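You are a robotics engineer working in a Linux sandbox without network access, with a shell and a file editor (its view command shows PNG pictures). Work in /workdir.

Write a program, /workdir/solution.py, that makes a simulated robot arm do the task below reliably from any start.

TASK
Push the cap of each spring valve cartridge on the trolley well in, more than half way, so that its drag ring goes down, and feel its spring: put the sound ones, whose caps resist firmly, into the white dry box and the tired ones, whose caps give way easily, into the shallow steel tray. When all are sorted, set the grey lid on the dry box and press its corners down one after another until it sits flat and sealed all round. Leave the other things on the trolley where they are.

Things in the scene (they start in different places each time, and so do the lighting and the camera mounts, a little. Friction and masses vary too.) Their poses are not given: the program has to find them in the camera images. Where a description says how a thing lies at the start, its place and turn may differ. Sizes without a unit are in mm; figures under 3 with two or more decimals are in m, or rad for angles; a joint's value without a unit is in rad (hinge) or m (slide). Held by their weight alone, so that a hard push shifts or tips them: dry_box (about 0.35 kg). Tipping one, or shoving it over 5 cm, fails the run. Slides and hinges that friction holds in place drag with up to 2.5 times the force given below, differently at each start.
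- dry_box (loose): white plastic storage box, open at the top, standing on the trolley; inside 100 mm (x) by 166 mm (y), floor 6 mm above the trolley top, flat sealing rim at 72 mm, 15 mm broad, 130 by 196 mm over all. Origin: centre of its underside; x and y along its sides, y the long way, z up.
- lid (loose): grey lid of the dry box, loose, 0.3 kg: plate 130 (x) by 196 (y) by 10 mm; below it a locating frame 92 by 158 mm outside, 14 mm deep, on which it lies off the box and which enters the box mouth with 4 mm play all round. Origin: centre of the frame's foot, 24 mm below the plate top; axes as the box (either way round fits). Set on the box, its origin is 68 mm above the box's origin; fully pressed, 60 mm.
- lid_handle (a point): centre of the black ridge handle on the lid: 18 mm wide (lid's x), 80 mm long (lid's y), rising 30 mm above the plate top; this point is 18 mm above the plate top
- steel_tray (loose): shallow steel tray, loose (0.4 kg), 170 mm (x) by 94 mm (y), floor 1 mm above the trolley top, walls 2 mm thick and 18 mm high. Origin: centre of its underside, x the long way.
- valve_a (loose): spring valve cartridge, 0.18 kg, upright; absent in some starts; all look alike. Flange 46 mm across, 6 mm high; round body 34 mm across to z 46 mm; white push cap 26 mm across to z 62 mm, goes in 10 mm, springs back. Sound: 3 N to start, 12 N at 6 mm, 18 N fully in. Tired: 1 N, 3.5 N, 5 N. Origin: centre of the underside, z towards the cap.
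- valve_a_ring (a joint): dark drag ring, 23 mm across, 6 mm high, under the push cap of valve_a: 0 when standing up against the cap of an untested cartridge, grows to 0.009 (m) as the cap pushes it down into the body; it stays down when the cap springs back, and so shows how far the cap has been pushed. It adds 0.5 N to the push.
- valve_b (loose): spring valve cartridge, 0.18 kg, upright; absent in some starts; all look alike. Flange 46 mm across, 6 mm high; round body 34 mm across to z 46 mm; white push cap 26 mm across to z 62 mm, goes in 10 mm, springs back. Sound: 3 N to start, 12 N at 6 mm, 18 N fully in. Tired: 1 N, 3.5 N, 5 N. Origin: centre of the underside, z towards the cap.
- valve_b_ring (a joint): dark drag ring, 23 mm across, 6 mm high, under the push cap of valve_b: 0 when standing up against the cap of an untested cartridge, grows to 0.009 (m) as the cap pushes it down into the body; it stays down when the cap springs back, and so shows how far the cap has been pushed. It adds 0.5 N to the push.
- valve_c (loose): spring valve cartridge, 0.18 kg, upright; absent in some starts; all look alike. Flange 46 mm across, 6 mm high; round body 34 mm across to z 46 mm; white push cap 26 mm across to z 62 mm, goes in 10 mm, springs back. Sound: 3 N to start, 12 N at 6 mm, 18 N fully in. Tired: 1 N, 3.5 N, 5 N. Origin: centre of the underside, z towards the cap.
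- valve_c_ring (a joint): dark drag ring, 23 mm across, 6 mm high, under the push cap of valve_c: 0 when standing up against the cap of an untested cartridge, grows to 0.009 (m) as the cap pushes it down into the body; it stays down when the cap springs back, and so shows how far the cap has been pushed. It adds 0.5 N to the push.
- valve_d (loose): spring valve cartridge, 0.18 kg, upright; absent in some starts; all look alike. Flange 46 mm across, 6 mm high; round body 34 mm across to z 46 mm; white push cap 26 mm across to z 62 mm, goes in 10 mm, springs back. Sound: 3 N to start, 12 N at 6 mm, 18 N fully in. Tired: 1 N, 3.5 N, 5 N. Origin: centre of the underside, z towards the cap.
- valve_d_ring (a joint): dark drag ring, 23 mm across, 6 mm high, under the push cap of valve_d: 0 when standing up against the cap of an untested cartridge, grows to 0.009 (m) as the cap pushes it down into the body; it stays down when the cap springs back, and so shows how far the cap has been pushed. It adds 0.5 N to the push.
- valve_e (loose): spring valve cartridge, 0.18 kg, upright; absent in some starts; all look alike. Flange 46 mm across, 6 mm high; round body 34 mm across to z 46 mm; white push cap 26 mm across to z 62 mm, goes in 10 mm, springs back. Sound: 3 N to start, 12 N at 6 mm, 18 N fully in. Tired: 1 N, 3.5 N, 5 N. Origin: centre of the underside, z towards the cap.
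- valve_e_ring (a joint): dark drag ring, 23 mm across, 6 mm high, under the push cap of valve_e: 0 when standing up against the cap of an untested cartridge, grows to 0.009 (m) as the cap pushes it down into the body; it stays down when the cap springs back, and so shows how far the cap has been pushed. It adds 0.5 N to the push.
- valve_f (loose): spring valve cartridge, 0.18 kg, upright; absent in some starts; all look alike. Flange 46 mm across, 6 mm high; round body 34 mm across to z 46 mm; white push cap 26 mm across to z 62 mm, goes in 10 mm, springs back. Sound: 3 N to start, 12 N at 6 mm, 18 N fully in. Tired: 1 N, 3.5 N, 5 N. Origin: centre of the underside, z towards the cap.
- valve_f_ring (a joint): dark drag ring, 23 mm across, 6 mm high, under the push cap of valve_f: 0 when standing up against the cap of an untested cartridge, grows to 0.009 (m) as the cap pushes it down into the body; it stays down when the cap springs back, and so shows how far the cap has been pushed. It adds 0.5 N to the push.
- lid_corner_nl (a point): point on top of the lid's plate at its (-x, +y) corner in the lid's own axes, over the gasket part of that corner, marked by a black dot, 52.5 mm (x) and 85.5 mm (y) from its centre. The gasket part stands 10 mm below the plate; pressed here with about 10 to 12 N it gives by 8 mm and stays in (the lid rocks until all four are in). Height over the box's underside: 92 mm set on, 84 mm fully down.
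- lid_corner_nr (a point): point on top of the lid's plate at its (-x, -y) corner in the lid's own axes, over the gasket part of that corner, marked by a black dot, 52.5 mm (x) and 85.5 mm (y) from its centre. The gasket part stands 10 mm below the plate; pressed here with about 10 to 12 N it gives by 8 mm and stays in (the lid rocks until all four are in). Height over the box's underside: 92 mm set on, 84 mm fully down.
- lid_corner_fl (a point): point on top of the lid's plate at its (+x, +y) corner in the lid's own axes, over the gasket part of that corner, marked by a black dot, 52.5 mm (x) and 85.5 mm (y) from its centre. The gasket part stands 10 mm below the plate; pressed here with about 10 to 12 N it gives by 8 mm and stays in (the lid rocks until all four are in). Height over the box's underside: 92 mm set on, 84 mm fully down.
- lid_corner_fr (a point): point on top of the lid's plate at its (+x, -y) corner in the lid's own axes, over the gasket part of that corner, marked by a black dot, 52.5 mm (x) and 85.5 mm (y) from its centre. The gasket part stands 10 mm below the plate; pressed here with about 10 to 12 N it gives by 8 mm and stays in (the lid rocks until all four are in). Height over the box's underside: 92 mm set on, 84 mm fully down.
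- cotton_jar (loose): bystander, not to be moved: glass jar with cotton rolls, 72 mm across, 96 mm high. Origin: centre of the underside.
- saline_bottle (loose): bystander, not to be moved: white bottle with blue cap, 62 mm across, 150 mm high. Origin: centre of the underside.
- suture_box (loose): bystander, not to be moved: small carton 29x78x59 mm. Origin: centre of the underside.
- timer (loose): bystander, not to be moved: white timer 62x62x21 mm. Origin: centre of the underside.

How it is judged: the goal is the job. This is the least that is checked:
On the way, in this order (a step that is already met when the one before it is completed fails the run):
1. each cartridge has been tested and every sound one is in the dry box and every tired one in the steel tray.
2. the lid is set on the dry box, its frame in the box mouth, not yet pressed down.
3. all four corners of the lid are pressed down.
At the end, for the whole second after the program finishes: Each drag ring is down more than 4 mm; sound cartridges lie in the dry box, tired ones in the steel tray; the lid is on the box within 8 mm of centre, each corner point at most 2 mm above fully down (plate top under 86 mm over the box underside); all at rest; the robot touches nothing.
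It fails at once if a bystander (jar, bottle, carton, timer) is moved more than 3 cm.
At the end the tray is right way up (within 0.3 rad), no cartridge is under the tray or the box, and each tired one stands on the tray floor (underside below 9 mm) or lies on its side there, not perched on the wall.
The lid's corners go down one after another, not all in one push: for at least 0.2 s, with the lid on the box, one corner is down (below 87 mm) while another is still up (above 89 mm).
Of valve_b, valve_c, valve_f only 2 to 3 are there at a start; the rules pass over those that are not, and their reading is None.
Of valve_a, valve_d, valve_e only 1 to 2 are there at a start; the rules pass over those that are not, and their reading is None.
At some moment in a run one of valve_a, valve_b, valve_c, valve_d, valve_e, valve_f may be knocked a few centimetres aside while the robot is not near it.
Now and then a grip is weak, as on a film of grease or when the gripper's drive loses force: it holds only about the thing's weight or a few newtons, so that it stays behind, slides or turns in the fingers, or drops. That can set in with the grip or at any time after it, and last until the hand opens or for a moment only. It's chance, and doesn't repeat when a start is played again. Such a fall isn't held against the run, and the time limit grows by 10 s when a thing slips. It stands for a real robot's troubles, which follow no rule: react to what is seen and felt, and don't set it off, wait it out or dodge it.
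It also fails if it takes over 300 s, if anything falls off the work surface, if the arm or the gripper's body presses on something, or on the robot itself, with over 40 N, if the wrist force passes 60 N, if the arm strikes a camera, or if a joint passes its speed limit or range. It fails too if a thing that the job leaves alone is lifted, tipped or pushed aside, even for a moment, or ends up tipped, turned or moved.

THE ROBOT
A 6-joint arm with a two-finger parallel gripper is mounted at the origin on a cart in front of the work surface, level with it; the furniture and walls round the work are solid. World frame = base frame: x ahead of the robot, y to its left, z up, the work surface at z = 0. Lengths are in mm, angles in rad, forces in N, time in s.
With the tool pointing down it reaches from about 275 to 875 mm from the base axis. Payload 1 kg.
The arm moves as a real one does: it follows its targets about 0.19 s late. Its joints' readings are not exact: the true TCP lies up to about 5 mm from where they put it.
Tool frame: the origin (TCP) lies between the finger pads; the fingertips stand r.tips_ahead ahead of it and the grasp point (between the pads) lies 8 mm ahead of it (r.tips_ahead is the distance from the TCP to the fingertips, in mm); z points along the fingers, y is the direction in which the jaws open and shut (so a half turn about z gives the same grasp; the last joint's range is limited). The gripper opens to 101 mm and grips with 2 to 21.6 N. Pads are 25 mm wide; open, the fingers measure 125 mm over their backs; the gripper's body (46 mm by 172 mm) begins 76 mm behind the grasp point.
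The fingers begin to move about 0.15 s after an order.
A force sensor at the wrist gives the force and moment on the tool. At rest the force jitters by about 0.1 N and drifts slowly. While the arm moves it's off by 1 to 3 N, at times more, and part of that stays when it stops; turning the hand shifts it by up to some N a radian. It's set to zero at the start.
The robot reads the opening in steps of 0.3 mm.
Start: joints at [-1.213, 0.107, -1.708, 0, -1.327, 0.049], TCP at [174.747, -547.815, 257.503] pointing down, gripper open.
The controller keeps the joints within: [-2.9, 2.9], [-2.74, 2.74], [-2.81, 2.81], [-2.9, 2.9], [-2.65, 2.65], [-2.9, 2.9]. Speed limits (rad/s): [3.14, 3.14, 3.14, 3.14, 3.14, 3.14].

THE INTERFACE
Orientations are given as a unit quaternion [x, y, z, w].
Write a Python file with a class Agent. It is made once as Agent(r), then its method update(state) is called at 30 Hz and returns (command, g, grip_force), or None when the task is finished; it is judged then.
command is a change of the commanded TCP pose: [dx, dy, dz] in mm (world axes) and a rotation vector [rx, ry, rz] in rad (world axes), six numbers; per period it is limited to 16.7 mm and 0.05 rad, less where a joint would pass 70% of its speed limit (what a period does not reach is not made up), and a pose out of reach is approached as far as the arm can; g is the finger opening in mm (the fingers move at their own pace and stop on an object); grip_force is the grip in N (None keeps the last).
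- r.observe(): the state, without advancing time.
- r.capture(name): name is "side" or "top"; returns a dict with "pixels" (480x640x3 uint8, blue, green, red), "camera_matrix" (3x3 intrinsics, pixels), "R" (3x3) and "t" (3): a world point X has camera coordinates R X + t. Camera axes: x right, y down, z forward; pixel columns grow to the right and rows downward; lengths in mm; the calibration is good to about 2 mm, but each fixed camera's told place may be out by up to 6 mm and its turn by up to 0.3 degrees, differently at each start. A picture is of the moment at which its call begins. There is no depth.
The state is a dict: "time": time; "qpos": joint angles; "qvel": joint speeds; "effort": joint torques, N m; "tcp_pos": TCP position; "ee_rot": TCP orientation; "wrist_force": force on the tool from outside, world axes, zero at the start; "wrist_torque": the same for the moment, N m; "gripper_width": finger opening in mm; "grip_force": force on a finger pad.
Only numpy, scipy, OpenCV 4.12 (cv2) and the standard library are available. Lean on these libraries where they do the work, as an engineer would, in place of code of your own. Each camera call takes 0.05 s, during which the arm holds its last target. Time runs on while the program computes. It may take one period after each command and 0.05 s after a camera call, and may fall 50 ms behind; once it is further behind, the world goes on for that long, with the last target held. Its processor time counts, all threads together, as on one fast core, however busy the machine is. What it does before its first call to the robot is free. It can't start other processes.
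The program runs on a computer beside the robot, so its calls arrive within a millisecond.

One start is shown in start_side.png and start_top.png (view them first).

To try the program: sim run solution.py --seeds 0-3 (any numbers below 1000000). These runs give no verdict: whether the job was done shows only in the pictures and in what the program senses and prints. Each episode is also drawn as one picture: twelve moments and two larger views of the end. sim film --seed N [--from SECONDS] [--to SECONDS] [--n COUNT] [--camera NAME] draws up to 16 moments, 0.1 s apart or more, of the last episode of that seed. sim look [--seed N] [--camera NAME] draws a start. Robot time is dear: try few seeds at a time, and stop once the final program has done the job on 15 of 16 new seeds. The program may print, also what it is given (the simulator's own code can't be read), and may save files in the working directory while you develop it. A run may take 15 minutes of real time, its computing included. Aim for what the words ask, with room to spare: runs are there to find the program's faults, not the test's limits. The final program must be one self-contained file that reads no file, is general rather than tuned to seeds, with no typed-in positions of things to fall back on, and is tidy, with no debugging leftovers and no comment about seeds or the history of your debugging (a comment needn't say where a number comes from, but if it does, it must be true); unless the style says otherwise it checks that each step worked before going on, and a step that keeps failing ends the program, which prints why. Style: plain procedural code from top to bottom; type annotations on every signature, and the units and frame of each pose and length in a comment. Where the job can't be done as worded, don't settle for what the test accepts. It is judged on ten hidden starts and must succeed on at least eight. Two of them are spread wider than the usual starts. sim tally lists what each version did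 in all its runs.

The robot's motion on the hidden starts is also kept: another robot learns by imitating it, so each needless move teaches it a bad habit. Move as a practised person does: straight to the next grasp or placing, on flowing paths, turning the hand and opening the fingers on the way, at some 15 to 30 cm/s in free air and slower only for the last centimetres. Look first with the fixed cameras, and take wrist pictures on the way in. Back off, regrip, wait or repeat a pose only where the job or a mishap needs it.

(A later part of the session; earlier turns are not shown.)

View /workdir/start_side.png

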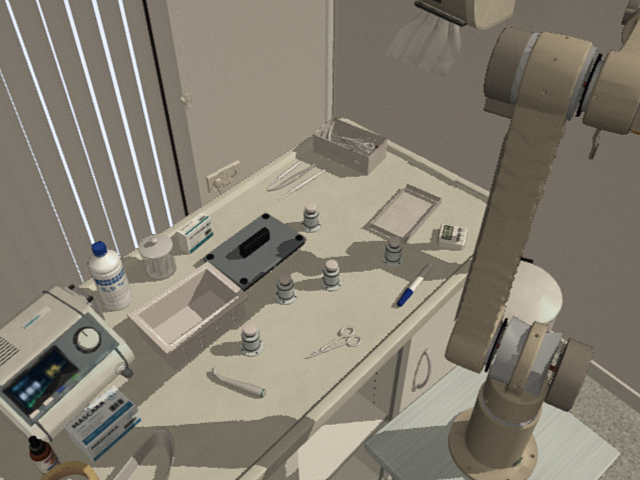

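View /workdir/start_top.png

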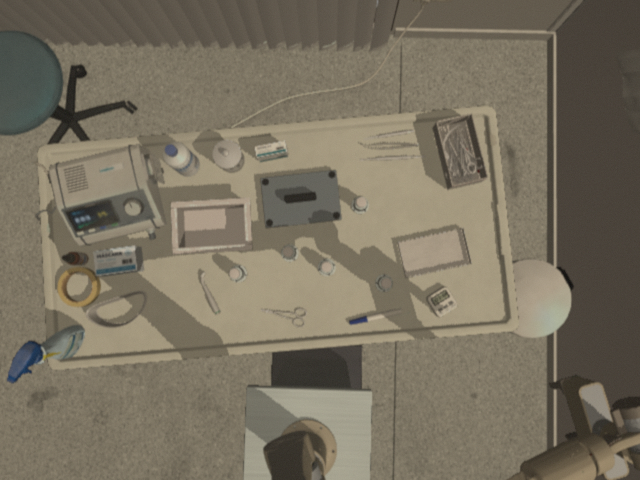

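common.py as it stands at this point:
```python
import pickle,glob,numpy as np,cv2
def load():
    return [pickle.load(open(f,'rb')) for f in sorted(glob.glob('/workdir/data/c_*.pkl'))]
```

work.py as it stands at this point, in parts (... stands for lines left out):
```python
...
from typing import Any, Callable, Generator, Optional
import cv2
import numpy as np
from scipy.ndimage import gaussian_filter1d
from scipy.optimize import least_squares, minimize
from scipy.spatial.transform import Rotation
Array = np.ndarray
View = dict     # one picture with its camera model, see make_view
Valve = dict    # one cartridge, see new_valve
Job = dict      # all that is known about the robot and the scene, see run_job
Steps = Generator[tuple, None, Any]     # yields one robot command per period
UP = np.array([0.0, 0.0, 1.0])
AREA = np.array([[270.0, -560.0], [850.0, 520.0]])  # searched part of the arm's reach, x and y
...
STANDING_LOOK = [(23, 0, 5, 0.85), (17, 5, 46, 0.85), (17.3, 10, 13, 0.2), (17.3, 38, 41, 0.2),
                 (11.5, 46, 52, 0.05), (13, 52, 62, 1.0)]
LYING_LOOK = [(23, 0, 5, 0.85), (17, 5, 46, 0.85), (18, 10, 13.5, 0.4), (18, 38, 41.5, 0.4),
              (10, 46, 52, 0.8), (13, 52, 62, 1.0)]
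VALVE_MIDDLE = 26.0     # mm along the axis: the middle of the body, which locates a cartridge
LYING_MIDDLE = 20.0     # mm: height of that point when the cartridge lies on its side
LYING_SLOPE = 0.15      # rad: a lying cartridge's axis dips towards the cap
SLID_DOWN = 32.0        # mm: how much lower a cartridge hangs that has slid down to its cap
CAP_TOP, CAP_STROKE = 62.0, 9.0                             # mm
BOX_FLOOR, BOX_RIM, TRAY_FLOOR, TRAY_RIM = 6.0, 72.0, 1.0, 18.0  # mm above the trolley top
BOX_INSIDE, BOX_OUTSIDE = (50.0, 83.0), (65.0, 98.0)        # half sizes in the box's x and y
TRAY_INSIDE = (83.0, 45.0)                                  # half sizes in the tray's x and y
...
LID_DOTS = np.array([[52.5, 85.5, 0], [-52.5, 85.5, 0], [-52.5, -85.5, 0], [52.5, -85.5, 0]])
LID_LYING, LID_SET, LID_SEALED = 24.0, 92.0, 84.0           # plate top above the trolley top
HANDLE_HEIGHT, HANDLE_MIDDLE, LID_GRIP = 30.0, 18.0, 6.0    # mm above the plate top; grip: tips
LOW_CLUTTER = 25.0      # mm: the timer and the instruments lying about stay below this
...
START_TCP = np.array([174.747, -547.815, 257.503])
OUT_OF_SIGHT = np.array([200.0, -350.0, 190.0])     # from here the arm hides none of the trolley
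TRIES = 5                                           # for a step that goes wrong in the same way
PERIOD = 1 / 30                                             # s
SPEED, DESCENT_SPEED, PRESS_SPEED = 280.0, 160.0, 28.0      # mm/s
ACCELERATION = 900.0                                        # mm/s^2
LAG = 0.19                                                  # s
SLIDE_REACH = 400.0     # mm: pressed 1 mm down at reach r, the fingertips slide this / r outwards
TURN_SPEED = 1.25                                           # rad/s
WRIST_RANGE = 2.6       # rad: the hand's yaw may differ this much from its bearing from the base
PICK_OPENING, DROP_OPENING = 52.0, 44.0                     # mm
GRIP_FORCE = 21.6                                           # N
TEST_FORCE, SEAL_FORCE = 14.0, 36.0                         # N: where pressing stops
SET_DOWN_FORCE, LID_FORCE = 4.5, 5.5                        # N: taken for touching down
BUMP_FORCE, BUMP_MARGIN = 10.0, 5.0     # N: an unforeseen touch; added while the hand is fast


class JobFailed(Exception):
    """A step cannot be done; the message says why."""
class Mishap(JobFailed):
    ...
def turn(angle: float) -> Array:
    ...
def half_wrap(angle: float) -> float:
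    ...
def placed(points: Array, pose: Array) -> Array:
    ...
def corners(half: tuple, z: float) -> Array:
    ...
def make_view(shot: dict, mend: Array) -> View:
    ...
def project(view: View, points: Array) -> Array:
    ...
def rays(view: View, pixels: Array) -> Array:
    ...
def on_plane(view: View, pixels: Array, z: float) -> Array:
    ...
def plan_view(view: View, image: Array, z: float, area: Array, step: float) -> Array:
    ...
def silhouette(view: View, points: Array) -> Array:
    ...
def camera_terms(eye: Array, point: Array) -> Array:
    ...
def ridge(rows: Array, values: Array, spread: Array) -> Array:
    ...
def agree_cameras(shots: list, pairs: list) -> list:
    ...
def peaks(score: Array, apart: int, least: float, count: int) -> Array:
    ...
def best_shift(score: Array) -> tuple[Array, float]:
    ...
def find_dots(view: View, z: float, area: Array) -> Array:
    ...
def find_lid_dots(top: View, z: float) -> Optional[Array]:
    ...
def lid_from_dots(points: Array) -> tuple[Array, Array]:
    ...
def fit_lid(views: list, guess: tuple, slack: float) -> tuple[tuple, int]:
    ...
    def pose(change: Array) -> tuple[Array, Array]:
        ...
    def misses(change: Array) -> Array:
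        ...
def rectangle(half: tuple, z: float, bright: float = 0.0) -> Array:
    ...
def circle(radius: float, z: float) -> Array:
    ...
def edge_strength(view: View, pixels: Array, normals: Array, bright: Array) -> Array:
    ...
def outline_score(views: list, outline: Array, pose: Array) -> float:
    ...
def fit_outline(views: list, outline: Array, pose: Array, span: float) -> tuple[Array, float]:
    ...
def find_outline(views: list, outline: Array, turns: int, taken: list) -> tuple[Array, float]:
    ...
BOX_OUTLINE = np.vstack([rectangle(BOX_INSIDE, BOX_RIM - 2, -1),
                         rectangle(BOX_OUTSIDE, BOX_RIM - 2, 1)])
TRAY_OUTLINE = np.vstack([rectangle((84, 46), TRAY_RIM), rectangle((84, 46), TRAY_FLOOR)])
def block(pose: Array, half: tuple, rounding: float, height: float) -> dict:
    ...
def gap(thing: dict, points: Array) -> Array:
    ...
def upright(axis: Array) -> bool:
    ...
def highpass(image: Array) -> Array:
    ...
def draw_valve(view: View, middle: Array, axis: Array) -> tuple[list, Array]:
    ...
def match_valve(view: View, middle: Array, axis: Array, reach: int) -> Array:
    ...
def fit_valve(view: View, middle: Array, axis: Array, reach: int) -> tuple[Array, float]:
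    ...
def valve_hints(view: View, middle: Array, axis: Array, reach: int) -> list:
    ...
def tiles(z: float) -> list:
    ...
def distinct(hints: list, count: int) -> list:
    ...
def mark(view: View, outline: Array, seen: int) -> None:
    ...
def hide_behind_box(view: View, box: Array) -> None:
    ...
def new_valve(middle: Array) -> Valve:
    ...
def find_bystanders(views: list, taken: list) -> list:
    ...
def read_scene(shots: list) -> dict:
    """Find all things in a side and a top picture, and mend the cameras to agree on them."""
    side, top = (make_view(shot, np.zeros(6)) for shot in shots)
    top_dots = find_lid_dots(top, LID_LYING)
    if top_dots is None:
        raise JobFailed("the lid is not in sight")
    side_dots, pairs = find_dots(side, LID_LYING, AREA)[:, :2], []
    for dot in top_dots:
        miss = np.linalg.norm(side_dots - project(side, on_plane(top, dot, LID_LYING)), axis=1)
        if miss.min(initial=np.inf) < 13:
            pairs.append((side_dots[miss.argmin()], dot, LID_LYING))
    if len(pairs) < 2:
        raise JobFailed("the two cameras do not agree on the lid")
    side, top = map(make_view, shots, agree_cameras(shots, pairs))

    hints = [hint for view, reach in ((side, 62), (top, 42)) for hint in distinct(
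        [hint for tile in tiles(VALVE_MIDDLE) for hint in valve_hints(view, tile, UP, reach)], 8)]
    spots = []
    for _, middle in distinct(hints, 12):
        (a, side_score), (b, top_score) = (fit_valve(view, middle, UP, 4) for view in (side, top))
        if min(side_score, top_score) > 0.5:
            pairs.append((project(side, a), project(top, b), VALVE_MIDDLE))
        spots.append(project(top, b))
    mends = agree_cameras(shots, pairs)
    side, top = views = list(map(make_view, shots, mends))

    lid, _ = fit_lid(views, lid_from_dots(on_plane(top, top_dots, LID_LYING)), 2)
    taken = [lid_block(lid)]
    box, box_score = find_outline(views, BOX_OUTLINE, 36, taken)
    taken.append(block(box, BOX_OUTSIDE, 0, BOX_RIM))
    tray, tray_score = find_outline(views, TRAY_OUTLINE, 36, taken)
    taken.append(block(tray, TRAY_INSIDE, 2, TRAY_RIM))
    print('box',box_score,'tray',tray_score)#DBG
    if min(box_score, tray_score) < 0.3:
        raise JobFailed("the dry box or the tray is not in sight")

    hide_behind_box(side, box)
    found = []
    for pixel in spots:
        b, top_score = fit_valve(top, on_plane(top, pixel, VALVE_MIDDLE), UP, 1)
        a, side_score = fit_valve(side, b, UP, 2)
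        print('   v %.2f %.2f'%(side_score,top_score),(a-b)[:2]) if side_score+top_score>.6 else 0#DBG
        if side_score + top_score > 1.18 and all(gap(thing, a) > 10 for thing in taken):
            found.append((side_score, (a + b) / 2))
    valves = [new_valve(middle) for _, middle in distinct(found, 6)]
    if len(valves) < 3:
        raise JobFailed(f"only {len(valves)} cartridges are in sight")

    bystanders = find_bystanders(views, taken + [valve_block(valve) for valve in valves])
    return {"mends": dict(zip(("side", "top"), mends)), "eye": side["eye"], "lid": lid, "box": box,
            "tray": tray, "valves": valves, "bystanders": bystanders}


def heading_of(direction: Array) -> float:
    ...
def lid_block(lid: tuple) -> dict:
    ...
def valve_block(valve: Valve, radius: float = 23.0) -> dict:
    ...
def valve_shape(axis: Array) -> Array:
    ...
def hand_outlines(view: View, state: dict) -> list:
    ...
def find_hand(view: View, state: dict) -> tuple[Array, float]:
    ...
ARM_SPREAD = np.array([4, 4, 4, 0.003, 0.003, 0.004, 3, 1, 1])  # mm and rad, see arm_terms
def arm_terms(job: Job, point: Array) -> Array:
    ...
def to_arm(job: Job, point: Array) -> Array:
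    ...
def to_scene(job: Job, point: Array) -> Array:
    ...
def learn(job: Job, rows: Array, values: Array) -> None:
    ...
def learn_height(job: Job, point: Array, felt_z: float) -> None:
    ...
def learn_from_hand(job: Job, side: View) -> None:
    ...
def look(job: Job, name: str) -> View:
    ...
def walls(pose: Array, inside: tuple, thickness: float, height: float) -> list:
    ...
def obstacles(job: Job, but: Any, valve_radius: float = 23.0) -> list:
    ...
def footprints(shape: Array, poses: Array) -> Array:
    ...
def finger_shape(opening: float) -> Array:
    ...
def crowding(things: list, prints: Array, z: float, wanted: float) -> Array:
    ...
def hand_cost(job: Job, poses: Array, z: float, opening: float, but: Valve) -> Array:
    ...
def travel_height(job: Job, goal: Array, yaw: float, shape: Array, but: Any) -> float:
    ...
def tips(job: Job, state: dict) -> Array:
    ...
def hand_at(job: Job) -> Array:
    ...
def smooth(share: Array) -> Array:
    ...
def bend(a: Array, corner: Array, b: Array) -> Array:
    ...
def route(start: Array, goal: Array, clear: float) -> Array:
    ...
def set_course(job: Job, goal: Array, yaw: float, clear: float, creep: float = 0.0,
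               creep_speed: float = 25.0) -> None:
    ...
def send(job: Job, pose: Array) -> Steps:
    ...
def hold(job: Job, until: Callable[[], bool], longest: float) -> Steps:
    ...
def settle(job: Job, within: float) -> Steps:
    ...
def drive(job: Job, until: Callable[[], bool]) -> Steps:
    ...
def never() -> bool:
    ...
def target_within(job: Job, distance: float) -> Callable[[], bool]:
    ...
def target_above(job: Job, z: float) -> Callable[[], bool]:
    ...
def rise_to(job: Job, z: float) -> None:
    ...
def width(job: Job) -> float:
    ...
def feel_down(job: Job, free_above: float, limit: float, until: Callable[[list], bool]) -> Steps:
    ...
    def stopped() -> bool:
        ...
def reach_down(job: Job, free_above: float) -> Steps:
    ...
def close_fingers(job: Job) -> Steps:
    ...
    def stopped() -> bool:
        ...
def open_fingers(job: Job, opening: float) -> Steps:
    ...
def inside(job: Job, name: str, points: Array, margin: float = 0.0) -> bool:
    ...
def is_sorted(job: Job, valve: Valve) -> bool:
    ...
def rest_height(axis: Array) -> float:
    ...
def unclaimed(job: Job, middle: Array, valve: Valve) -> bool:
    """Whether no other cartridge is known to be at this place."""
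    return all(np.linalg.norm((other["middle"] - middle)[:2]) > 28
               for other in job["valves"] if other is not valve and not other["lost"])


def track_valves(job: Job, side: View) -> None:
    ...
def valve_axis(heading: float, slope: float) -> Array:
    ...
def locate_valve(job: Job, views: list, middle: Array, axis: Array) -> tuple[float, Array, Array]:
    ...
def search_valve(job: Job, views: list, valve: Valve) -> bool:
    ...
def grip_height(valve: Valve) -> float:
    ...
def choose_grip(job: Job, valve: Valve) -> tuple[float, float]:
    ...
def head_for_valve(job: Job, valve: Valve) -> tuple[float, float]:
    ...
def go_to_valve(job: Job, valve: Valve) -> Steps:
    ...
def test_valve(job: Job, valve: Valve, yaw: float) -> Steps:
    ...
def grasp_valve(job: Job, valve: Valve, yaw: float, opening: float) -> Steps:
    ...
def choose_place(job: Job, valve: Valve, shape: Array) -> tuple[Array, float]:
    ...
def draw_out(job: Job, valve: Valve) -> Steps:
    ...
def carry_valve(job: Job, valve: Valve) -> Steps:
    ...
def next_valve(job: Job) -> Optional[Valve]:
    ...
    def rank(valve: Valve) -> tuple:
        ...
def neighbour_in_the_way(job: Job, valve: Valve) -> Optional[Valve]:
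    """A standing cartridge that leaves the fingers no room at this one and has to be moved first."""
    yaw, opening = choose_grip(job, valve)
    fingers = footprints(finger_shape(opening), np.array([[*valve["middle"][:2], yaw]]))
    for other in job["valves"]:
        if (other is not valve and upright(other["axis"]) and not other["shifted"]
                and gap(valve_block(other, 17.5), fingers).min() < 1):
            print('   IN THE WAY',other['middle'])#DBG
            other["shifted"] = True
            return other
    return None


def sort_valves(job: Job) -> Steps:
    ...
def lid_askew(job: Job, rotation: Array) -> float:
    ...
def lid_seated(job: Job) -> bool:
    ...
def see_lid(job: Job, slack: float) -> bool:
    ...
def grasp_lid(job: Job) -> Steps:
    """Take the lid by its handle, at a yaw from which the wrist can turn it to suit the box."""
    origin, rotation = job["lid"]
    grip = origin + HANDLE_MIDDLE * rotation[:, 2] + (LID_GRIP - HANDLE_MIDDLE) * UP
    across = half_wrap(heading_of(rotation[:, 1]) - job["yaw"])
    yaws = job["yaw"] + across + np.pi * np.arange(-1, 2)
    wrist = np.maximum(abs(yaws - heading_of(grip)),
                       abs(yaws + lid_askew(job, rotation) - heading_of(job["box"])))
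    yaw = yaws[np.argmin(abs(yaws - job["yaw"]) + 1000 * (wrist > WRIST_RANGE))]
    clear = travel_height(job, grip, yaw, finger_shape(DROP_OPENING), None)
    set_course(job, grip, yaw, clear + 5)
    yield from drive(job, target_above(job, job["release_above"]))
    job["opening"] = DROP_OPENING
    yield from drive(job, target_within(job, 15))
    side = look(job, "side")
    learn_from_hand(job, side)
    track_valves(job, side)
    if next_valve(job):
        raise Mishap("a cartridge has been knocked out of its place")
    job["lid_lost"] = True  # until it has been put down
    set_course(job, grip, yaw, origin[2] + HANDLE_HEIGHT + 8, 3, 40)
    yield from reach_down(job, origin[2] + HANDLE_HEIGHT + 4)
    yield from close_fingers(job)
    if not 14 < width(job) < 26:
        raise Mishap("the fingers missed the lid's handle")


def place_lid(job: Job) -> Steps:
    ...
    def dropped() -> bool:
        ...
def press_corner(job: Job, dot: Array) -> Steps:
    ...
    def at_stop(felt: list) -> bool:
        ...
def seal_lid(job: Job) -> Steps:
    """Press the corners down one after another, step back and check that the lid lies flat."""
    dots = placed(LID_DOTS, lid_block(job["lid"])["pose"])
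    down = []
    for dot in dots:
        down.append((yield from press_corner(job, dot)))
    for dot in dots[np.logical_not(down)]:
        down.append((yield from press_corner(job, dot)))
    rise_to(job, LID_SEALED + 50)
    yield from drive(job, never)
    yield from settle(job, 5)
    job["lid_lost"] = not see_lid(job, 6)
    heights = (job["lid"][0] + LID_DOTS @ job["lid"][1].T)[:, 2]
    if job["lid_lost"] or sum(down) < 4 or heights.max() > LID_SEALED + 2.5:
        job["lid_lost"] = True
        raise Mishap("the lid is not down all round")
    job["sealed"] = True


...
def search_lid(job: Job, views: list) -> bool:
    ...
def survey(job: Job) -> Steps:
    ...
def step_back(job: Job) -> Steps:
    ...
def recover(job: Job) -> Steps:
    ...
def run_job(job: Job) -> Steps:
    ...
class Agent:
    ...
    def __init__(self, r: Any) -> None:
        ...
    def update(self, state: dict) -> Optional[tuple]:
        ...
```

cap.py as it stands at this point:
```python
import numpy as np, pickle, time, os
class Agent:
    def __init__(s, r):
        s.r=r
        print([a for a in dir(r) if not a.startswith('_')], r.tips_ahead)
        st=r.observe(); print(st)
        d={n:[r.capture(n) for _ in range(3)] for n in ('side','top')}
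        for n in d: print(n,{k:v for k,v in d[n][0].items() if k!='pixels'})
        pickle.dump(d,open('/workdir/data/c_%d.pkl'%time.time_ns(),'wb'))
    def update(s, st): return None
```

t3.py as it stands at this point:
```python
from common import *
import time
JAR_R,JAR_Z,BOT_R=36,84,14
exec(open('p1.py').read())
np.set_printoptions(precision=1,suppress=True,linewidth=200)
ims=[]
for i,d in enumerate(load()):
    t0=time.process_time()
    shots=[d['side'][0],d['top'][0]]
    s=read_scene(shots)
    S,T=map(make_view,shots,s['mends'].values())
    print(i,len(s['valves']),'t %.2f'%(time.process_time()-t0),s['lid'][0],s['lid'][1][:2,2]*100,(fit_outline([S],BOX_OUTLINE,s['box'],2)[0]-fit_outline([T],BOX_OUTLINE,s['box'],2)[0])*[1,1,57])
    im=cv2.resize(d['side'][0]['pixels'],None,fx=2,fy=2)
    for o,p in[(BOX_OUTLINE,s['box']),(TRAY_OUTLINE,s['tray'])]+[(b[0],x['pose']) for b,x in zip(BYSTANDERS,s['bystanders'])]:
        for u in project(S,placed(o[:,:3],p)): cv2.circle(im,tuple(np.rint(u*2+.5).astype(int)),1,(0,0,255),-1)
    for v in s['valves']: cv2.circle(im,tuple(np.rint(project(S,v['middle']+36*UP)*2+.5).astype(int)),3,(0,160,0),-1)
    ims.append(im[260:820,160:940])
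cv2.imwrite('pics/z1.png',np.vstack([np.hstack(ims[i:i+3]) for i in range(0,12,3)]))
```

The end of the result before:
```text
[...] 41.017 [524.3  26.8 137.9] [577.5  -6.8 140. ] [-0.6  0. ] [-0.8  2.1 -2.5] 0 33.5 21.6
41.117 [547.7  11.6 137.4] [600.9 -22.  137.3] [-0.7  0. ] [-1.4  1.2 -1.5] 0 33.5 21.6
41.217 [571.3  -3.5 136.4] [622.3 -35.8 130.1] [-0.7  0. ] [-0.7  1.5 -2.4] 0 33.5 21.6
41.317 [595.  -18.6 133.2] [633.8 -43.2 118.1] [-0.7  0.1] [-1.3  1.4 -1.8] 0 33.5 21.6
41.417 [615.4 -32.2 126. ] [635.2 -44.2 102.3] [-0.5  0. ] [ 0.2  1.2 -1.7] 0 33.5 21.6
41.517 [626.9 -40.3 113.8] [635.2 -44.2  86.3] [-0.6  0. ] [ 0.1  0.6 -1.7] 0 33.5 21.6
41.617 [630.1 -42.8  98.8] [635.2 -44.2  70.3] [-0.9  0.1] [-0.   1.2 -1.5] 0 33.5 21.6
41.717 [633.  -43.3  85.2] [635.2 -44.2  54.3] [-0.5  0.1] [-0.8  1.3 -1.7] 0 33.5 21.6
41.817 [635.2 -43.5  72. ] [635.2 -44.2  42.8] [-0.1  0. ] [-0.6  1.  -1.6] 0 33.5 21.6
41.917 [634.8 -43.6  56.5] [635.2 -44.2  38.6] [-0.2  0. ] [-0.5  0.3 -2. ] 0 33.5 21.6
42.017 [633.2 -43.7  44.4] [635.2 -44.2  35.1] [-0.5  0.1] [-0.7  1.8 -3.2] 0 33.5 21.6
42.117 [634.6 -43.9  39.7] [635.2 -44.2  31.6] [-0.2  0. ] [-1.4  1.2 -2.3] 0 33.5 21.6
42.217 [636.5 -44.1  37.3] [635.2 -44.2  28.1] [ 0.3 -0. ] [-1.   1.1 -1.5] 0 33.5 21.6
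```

```bash
cd /workdir; python3 - <<'E'
exec(open('ed.py').read())
rep('''               for other in job["valves"] if other is not valve and not other["lost"])''','''               for other in job["valves"]
               if other is not valve and (other is job["held"] or not other["lost"]))''')
span('''    job["lid_lost"] = not see_lid(job, 6)''','''        job["lid_lost"] = True''','''    looks_high = see_lid(job, 6) and job["lid"][0][2] > LID_SEALED + 2.5
    if sum(down) < 4 or looks_high:
''')
rep("if side_score + top_score > 1.18 and all(gap(thing, a) > 10 for thing in taken):\n            found.append((side_score, (a + b) / 2))",
"""if all(gap(thing, b) > 10 for thing in taken):
            if side_score + top_score > 1.18:
                found.append((side_score + top_score, (a + b) / 2))
            elif top_score > 0.68:  # something hides it from the side camera
                found.append((top_score, b))""")
rep("14.0, 36.0   ","14.0, 34.0   ")
save()
E
cat > cap.py <<'E'
import pickle, time
class Agent:
    def __init__(s, r): pickle.dump({n:[r.capture(n)] for n in ('side','top')},open('/workdir/data/c_%d.pkl'%time.time_ns(),'wb'))
    def update(s, st): return None
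E
sim run cap.py --seeds 100-123 | grep -c ': ran'; cat > t3.py <<'E'
from common import *
import time,re
src=open('work.py').read()
src=re.sub(r"print\('   v .*#DBG","VS.append((side_score,top_score,np.linalg.norm(a-b)))",src)
src=src.replace("print('box',box_score,'tray',tray_score)","BT[:]=box_score,tray_score"); BT=[0,0]
exec(src)
np.set_printoptions(precision=2,suppress=True,linewidth=200)
ims=[]
for i,d in enumerate(load()):
    VS=[]; shots=[d['side'][0],d['top'][0]]
    try: s=read_scene(shots)
    except JobFailed as e: print(i,e); continue
    S,T=map(make_view,shots,s['mends'].values()); V=np.array(VS); ok=V[:,:2].sum(1)>1.18
    print(i,len(s['valves']),np.array(BT),'true min',V[ok,:2].sum(1).min().round(2),'apart',V[ok,2].max().round(1),'false max',V[~ok,:2].sum(1).max().round(2),V[~ok,1].max().round(2),(fit_outline([S],BOX_OUTLINE,s['box'],2)[0]-fit_outline([T],BOX_OUTLINE,s['box'],2)[0])*[1,1,57])
    im=cv2.resize(d['top'][0]['pixels'],None,fx=2,fy=2)
    for o,p in[(BOX_OUTLINE,s['box']),(TRAY_OUTLINE,s['tray'])]+[(circle(x['rounding'],x['height']*.8) if x['rounding'] else rectangle(x['half'],59),x['pose']) for x in s['bystanders']]:
        for u in project(T,placed(o[::2,:3],p)): cv2.circle(im,tuple(np.rint(u*2+.5).astype(int)),1,(0,0,255),-1)
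    for v in s['valves']: cv2.circle(im,tuple(np.rint(project(T,v['middle']+36*UP)*2+.5).astype(int)),4,(0,160,0),-1)
    ims.append(im[230:670,260:1060])
ims=ims[12:]
for k in (0,1): cv2.imwrite('pics/z%d.png'%(k+1),np.vstack([np.hstack(ims[i:i+3]) for i in range(12*k,12*k+12,3)]))
E
OMP_NUM_THREADS=1 python3 t3.py
```

View /workdir/pics/z1.png

View /workdir/pics/z2.png

```text
24
0 3 [0.62 0.63] true min 1.48 apart 0.9 false max 0.66 0.51 [ 0.4  -0.09 -0.24]
1 4 [0.66 0.67] true min 1.37 apart 1.6 false max 0.98 0.58 [ 0.7  -0.03  0.17]
2 4 [0.63 0.71] true min 1.55 apart 1.5 false max 0.83 0.61 [ 0.55  1.24 -0.16]
3 5 [0.64 0.71] true min 1.46 apart 1.0 false max 0.89 0.58 [-0.18  0.69 -0.31]
4 3 [0.55 0.7 ] true min 1.55 apart 0.4 false max 0.91 0.59 [-0.04 -1.18 -0.17]
5 3 [0.54 0.71] true min 1.58 apart 0.9 false max 0.9 0.6 [ 0.84 -0.03  0.13]
6 5 [0.6  0.67] true min 1.47 apart 0.7 false max 0.84 0.55 [ 0.32 -0.   -0.35]
7 5 [0.56 0.7 ] true min 1.47 apart 0.8 false max 0.98 0.56 [ 0.4  -0.77  0.55]
8 5 [0.61 0.72] true min 1.6 apart 0.7 false max 0.75 0.57 [ 0.56 -0.01  0.04]
9 5 [0.65 0.69] true min 1.53 apart 0.6 false max 0.73 0.55 [ 0.09 -0.36  0.12]
10 3 [0.64 0.61] true min 1.44 apart 0.4 false max 0.9 0.5 [ 0.28 -0.4   0.02]
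11 4 [0.66 0.65] true min 1.4 apart 0.8 false max 0.74 0.53 [1.21 0.78 0.15]
12 4 [0.68 0.64] true min 1.46 apart 0.5 false max 0.74 0.53 [0.33 0.03 0.02]
13 3 [0.64 0.71] true min 1.48 apart 0.5 false max 0.82 0.55 [-0.8  -0.28 -0.54]
14 4 [0.59 0.7 ] true min 1.52 apart 0.7 false max 1.04 0.6 [ 0.44 -2.05  0.2 ]
15 5 [0.62 0.66] true min 1.53 apart 1.1 false max 0.73 0.54 [ 0.49 -1.1   0.2 ]
16 4 [0.67 0.66] true min 1.38 apart 1.1 false max 0.71 0.52 [ 0.65  0.54 -0.2 ]
17 3 [0.63 0.6 ] true min 1.52 apart 0.3 false max 0.77 0.59 [ 0.88 -0.84 -0.08]
18 5 [0.57 0.73] true min 1.54 apart 1.0 false max 0.83 0.56 [-0.49 -0.9  -0.19]
19 5 [0.59 0.68] true min 1.56 apart 0.6 false max 0.89 0.6 [0.65 0.4  0.12]
20 4 [0.65 0.69] true min 1.48 apart 0.7 false max 0.89 0.57 [ 0.18 -0.24  0.06]
21 4 [0.62 0.65] true min 1.43 apart 0.7 false max 0.89 0.54 [-0.47 -1.12  0.07]
22 4 [0.66 0.61] true min 1.47 apart 0.7 false max 0.66 0.48 [0.9  0.09 0.33]
23 4 [0.71 0.52] true min 1.36 apart 0.4 false max 0.83 0.54 [ 0.32 -0.43 -0.09]
24 3 [0.61 0.69] true min 1.6 apart 0.4 false max 0.85 0.58 [ 0.64  0.69 -0.05]
25 3 [0.53 0.69] true min 1.53 apart 0.5 false max 0.93 0.6 [0.52 0.85 0.44]
26 5 [0.56 0.71] true min 1.59 apart 0.8 false max 0.89 0.57 [ 0.92  0.42 -0.24]
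27 4 [0.53 0.69] true min 1.6 apart 0.5 false max 0.93 0.61 [0.04 0.26 0.03]
28 3 [0.54 0.66] true min 1.53 apart 0.5 false max 0.79 0.56 [ 1.06 -0.22  0.35]
29 4 [0.7  0.66] true min 1.42 apart 1.6 false max 0.73 0.54 [-0.64 -0.13 -0.01]
30 3 [0.61 0.72] true min 1.47 apart 0.5 false max 0.82 0.54 [-0.54 -0.33  0.06]
31 3 [0.58 0.7 ] true min 1.65 apart 0.3 false max 0.91 0.6 [0.46 0.18 0.08]
32 4 [0.57 0.73] true min 1.5 apart 0.6 false max 0.93 0.6 [ 1.25  0.33 -0.1 ]
33 3 [0.69 0.65] true min 1.46 apart 1.1 false max 0.88 0.55 [ 0.95  0.03 -0.05]
34 4 [0.65 0.62] true min 1.5 apart 0.3 false max 1.01 0.57 [ 1.09 -0.73  0.27]
35 4 [0.72 0.56] true min 1.5 apart 0.8 false max 0.73 0.55 [-0.16  0.4  -0.09]
```

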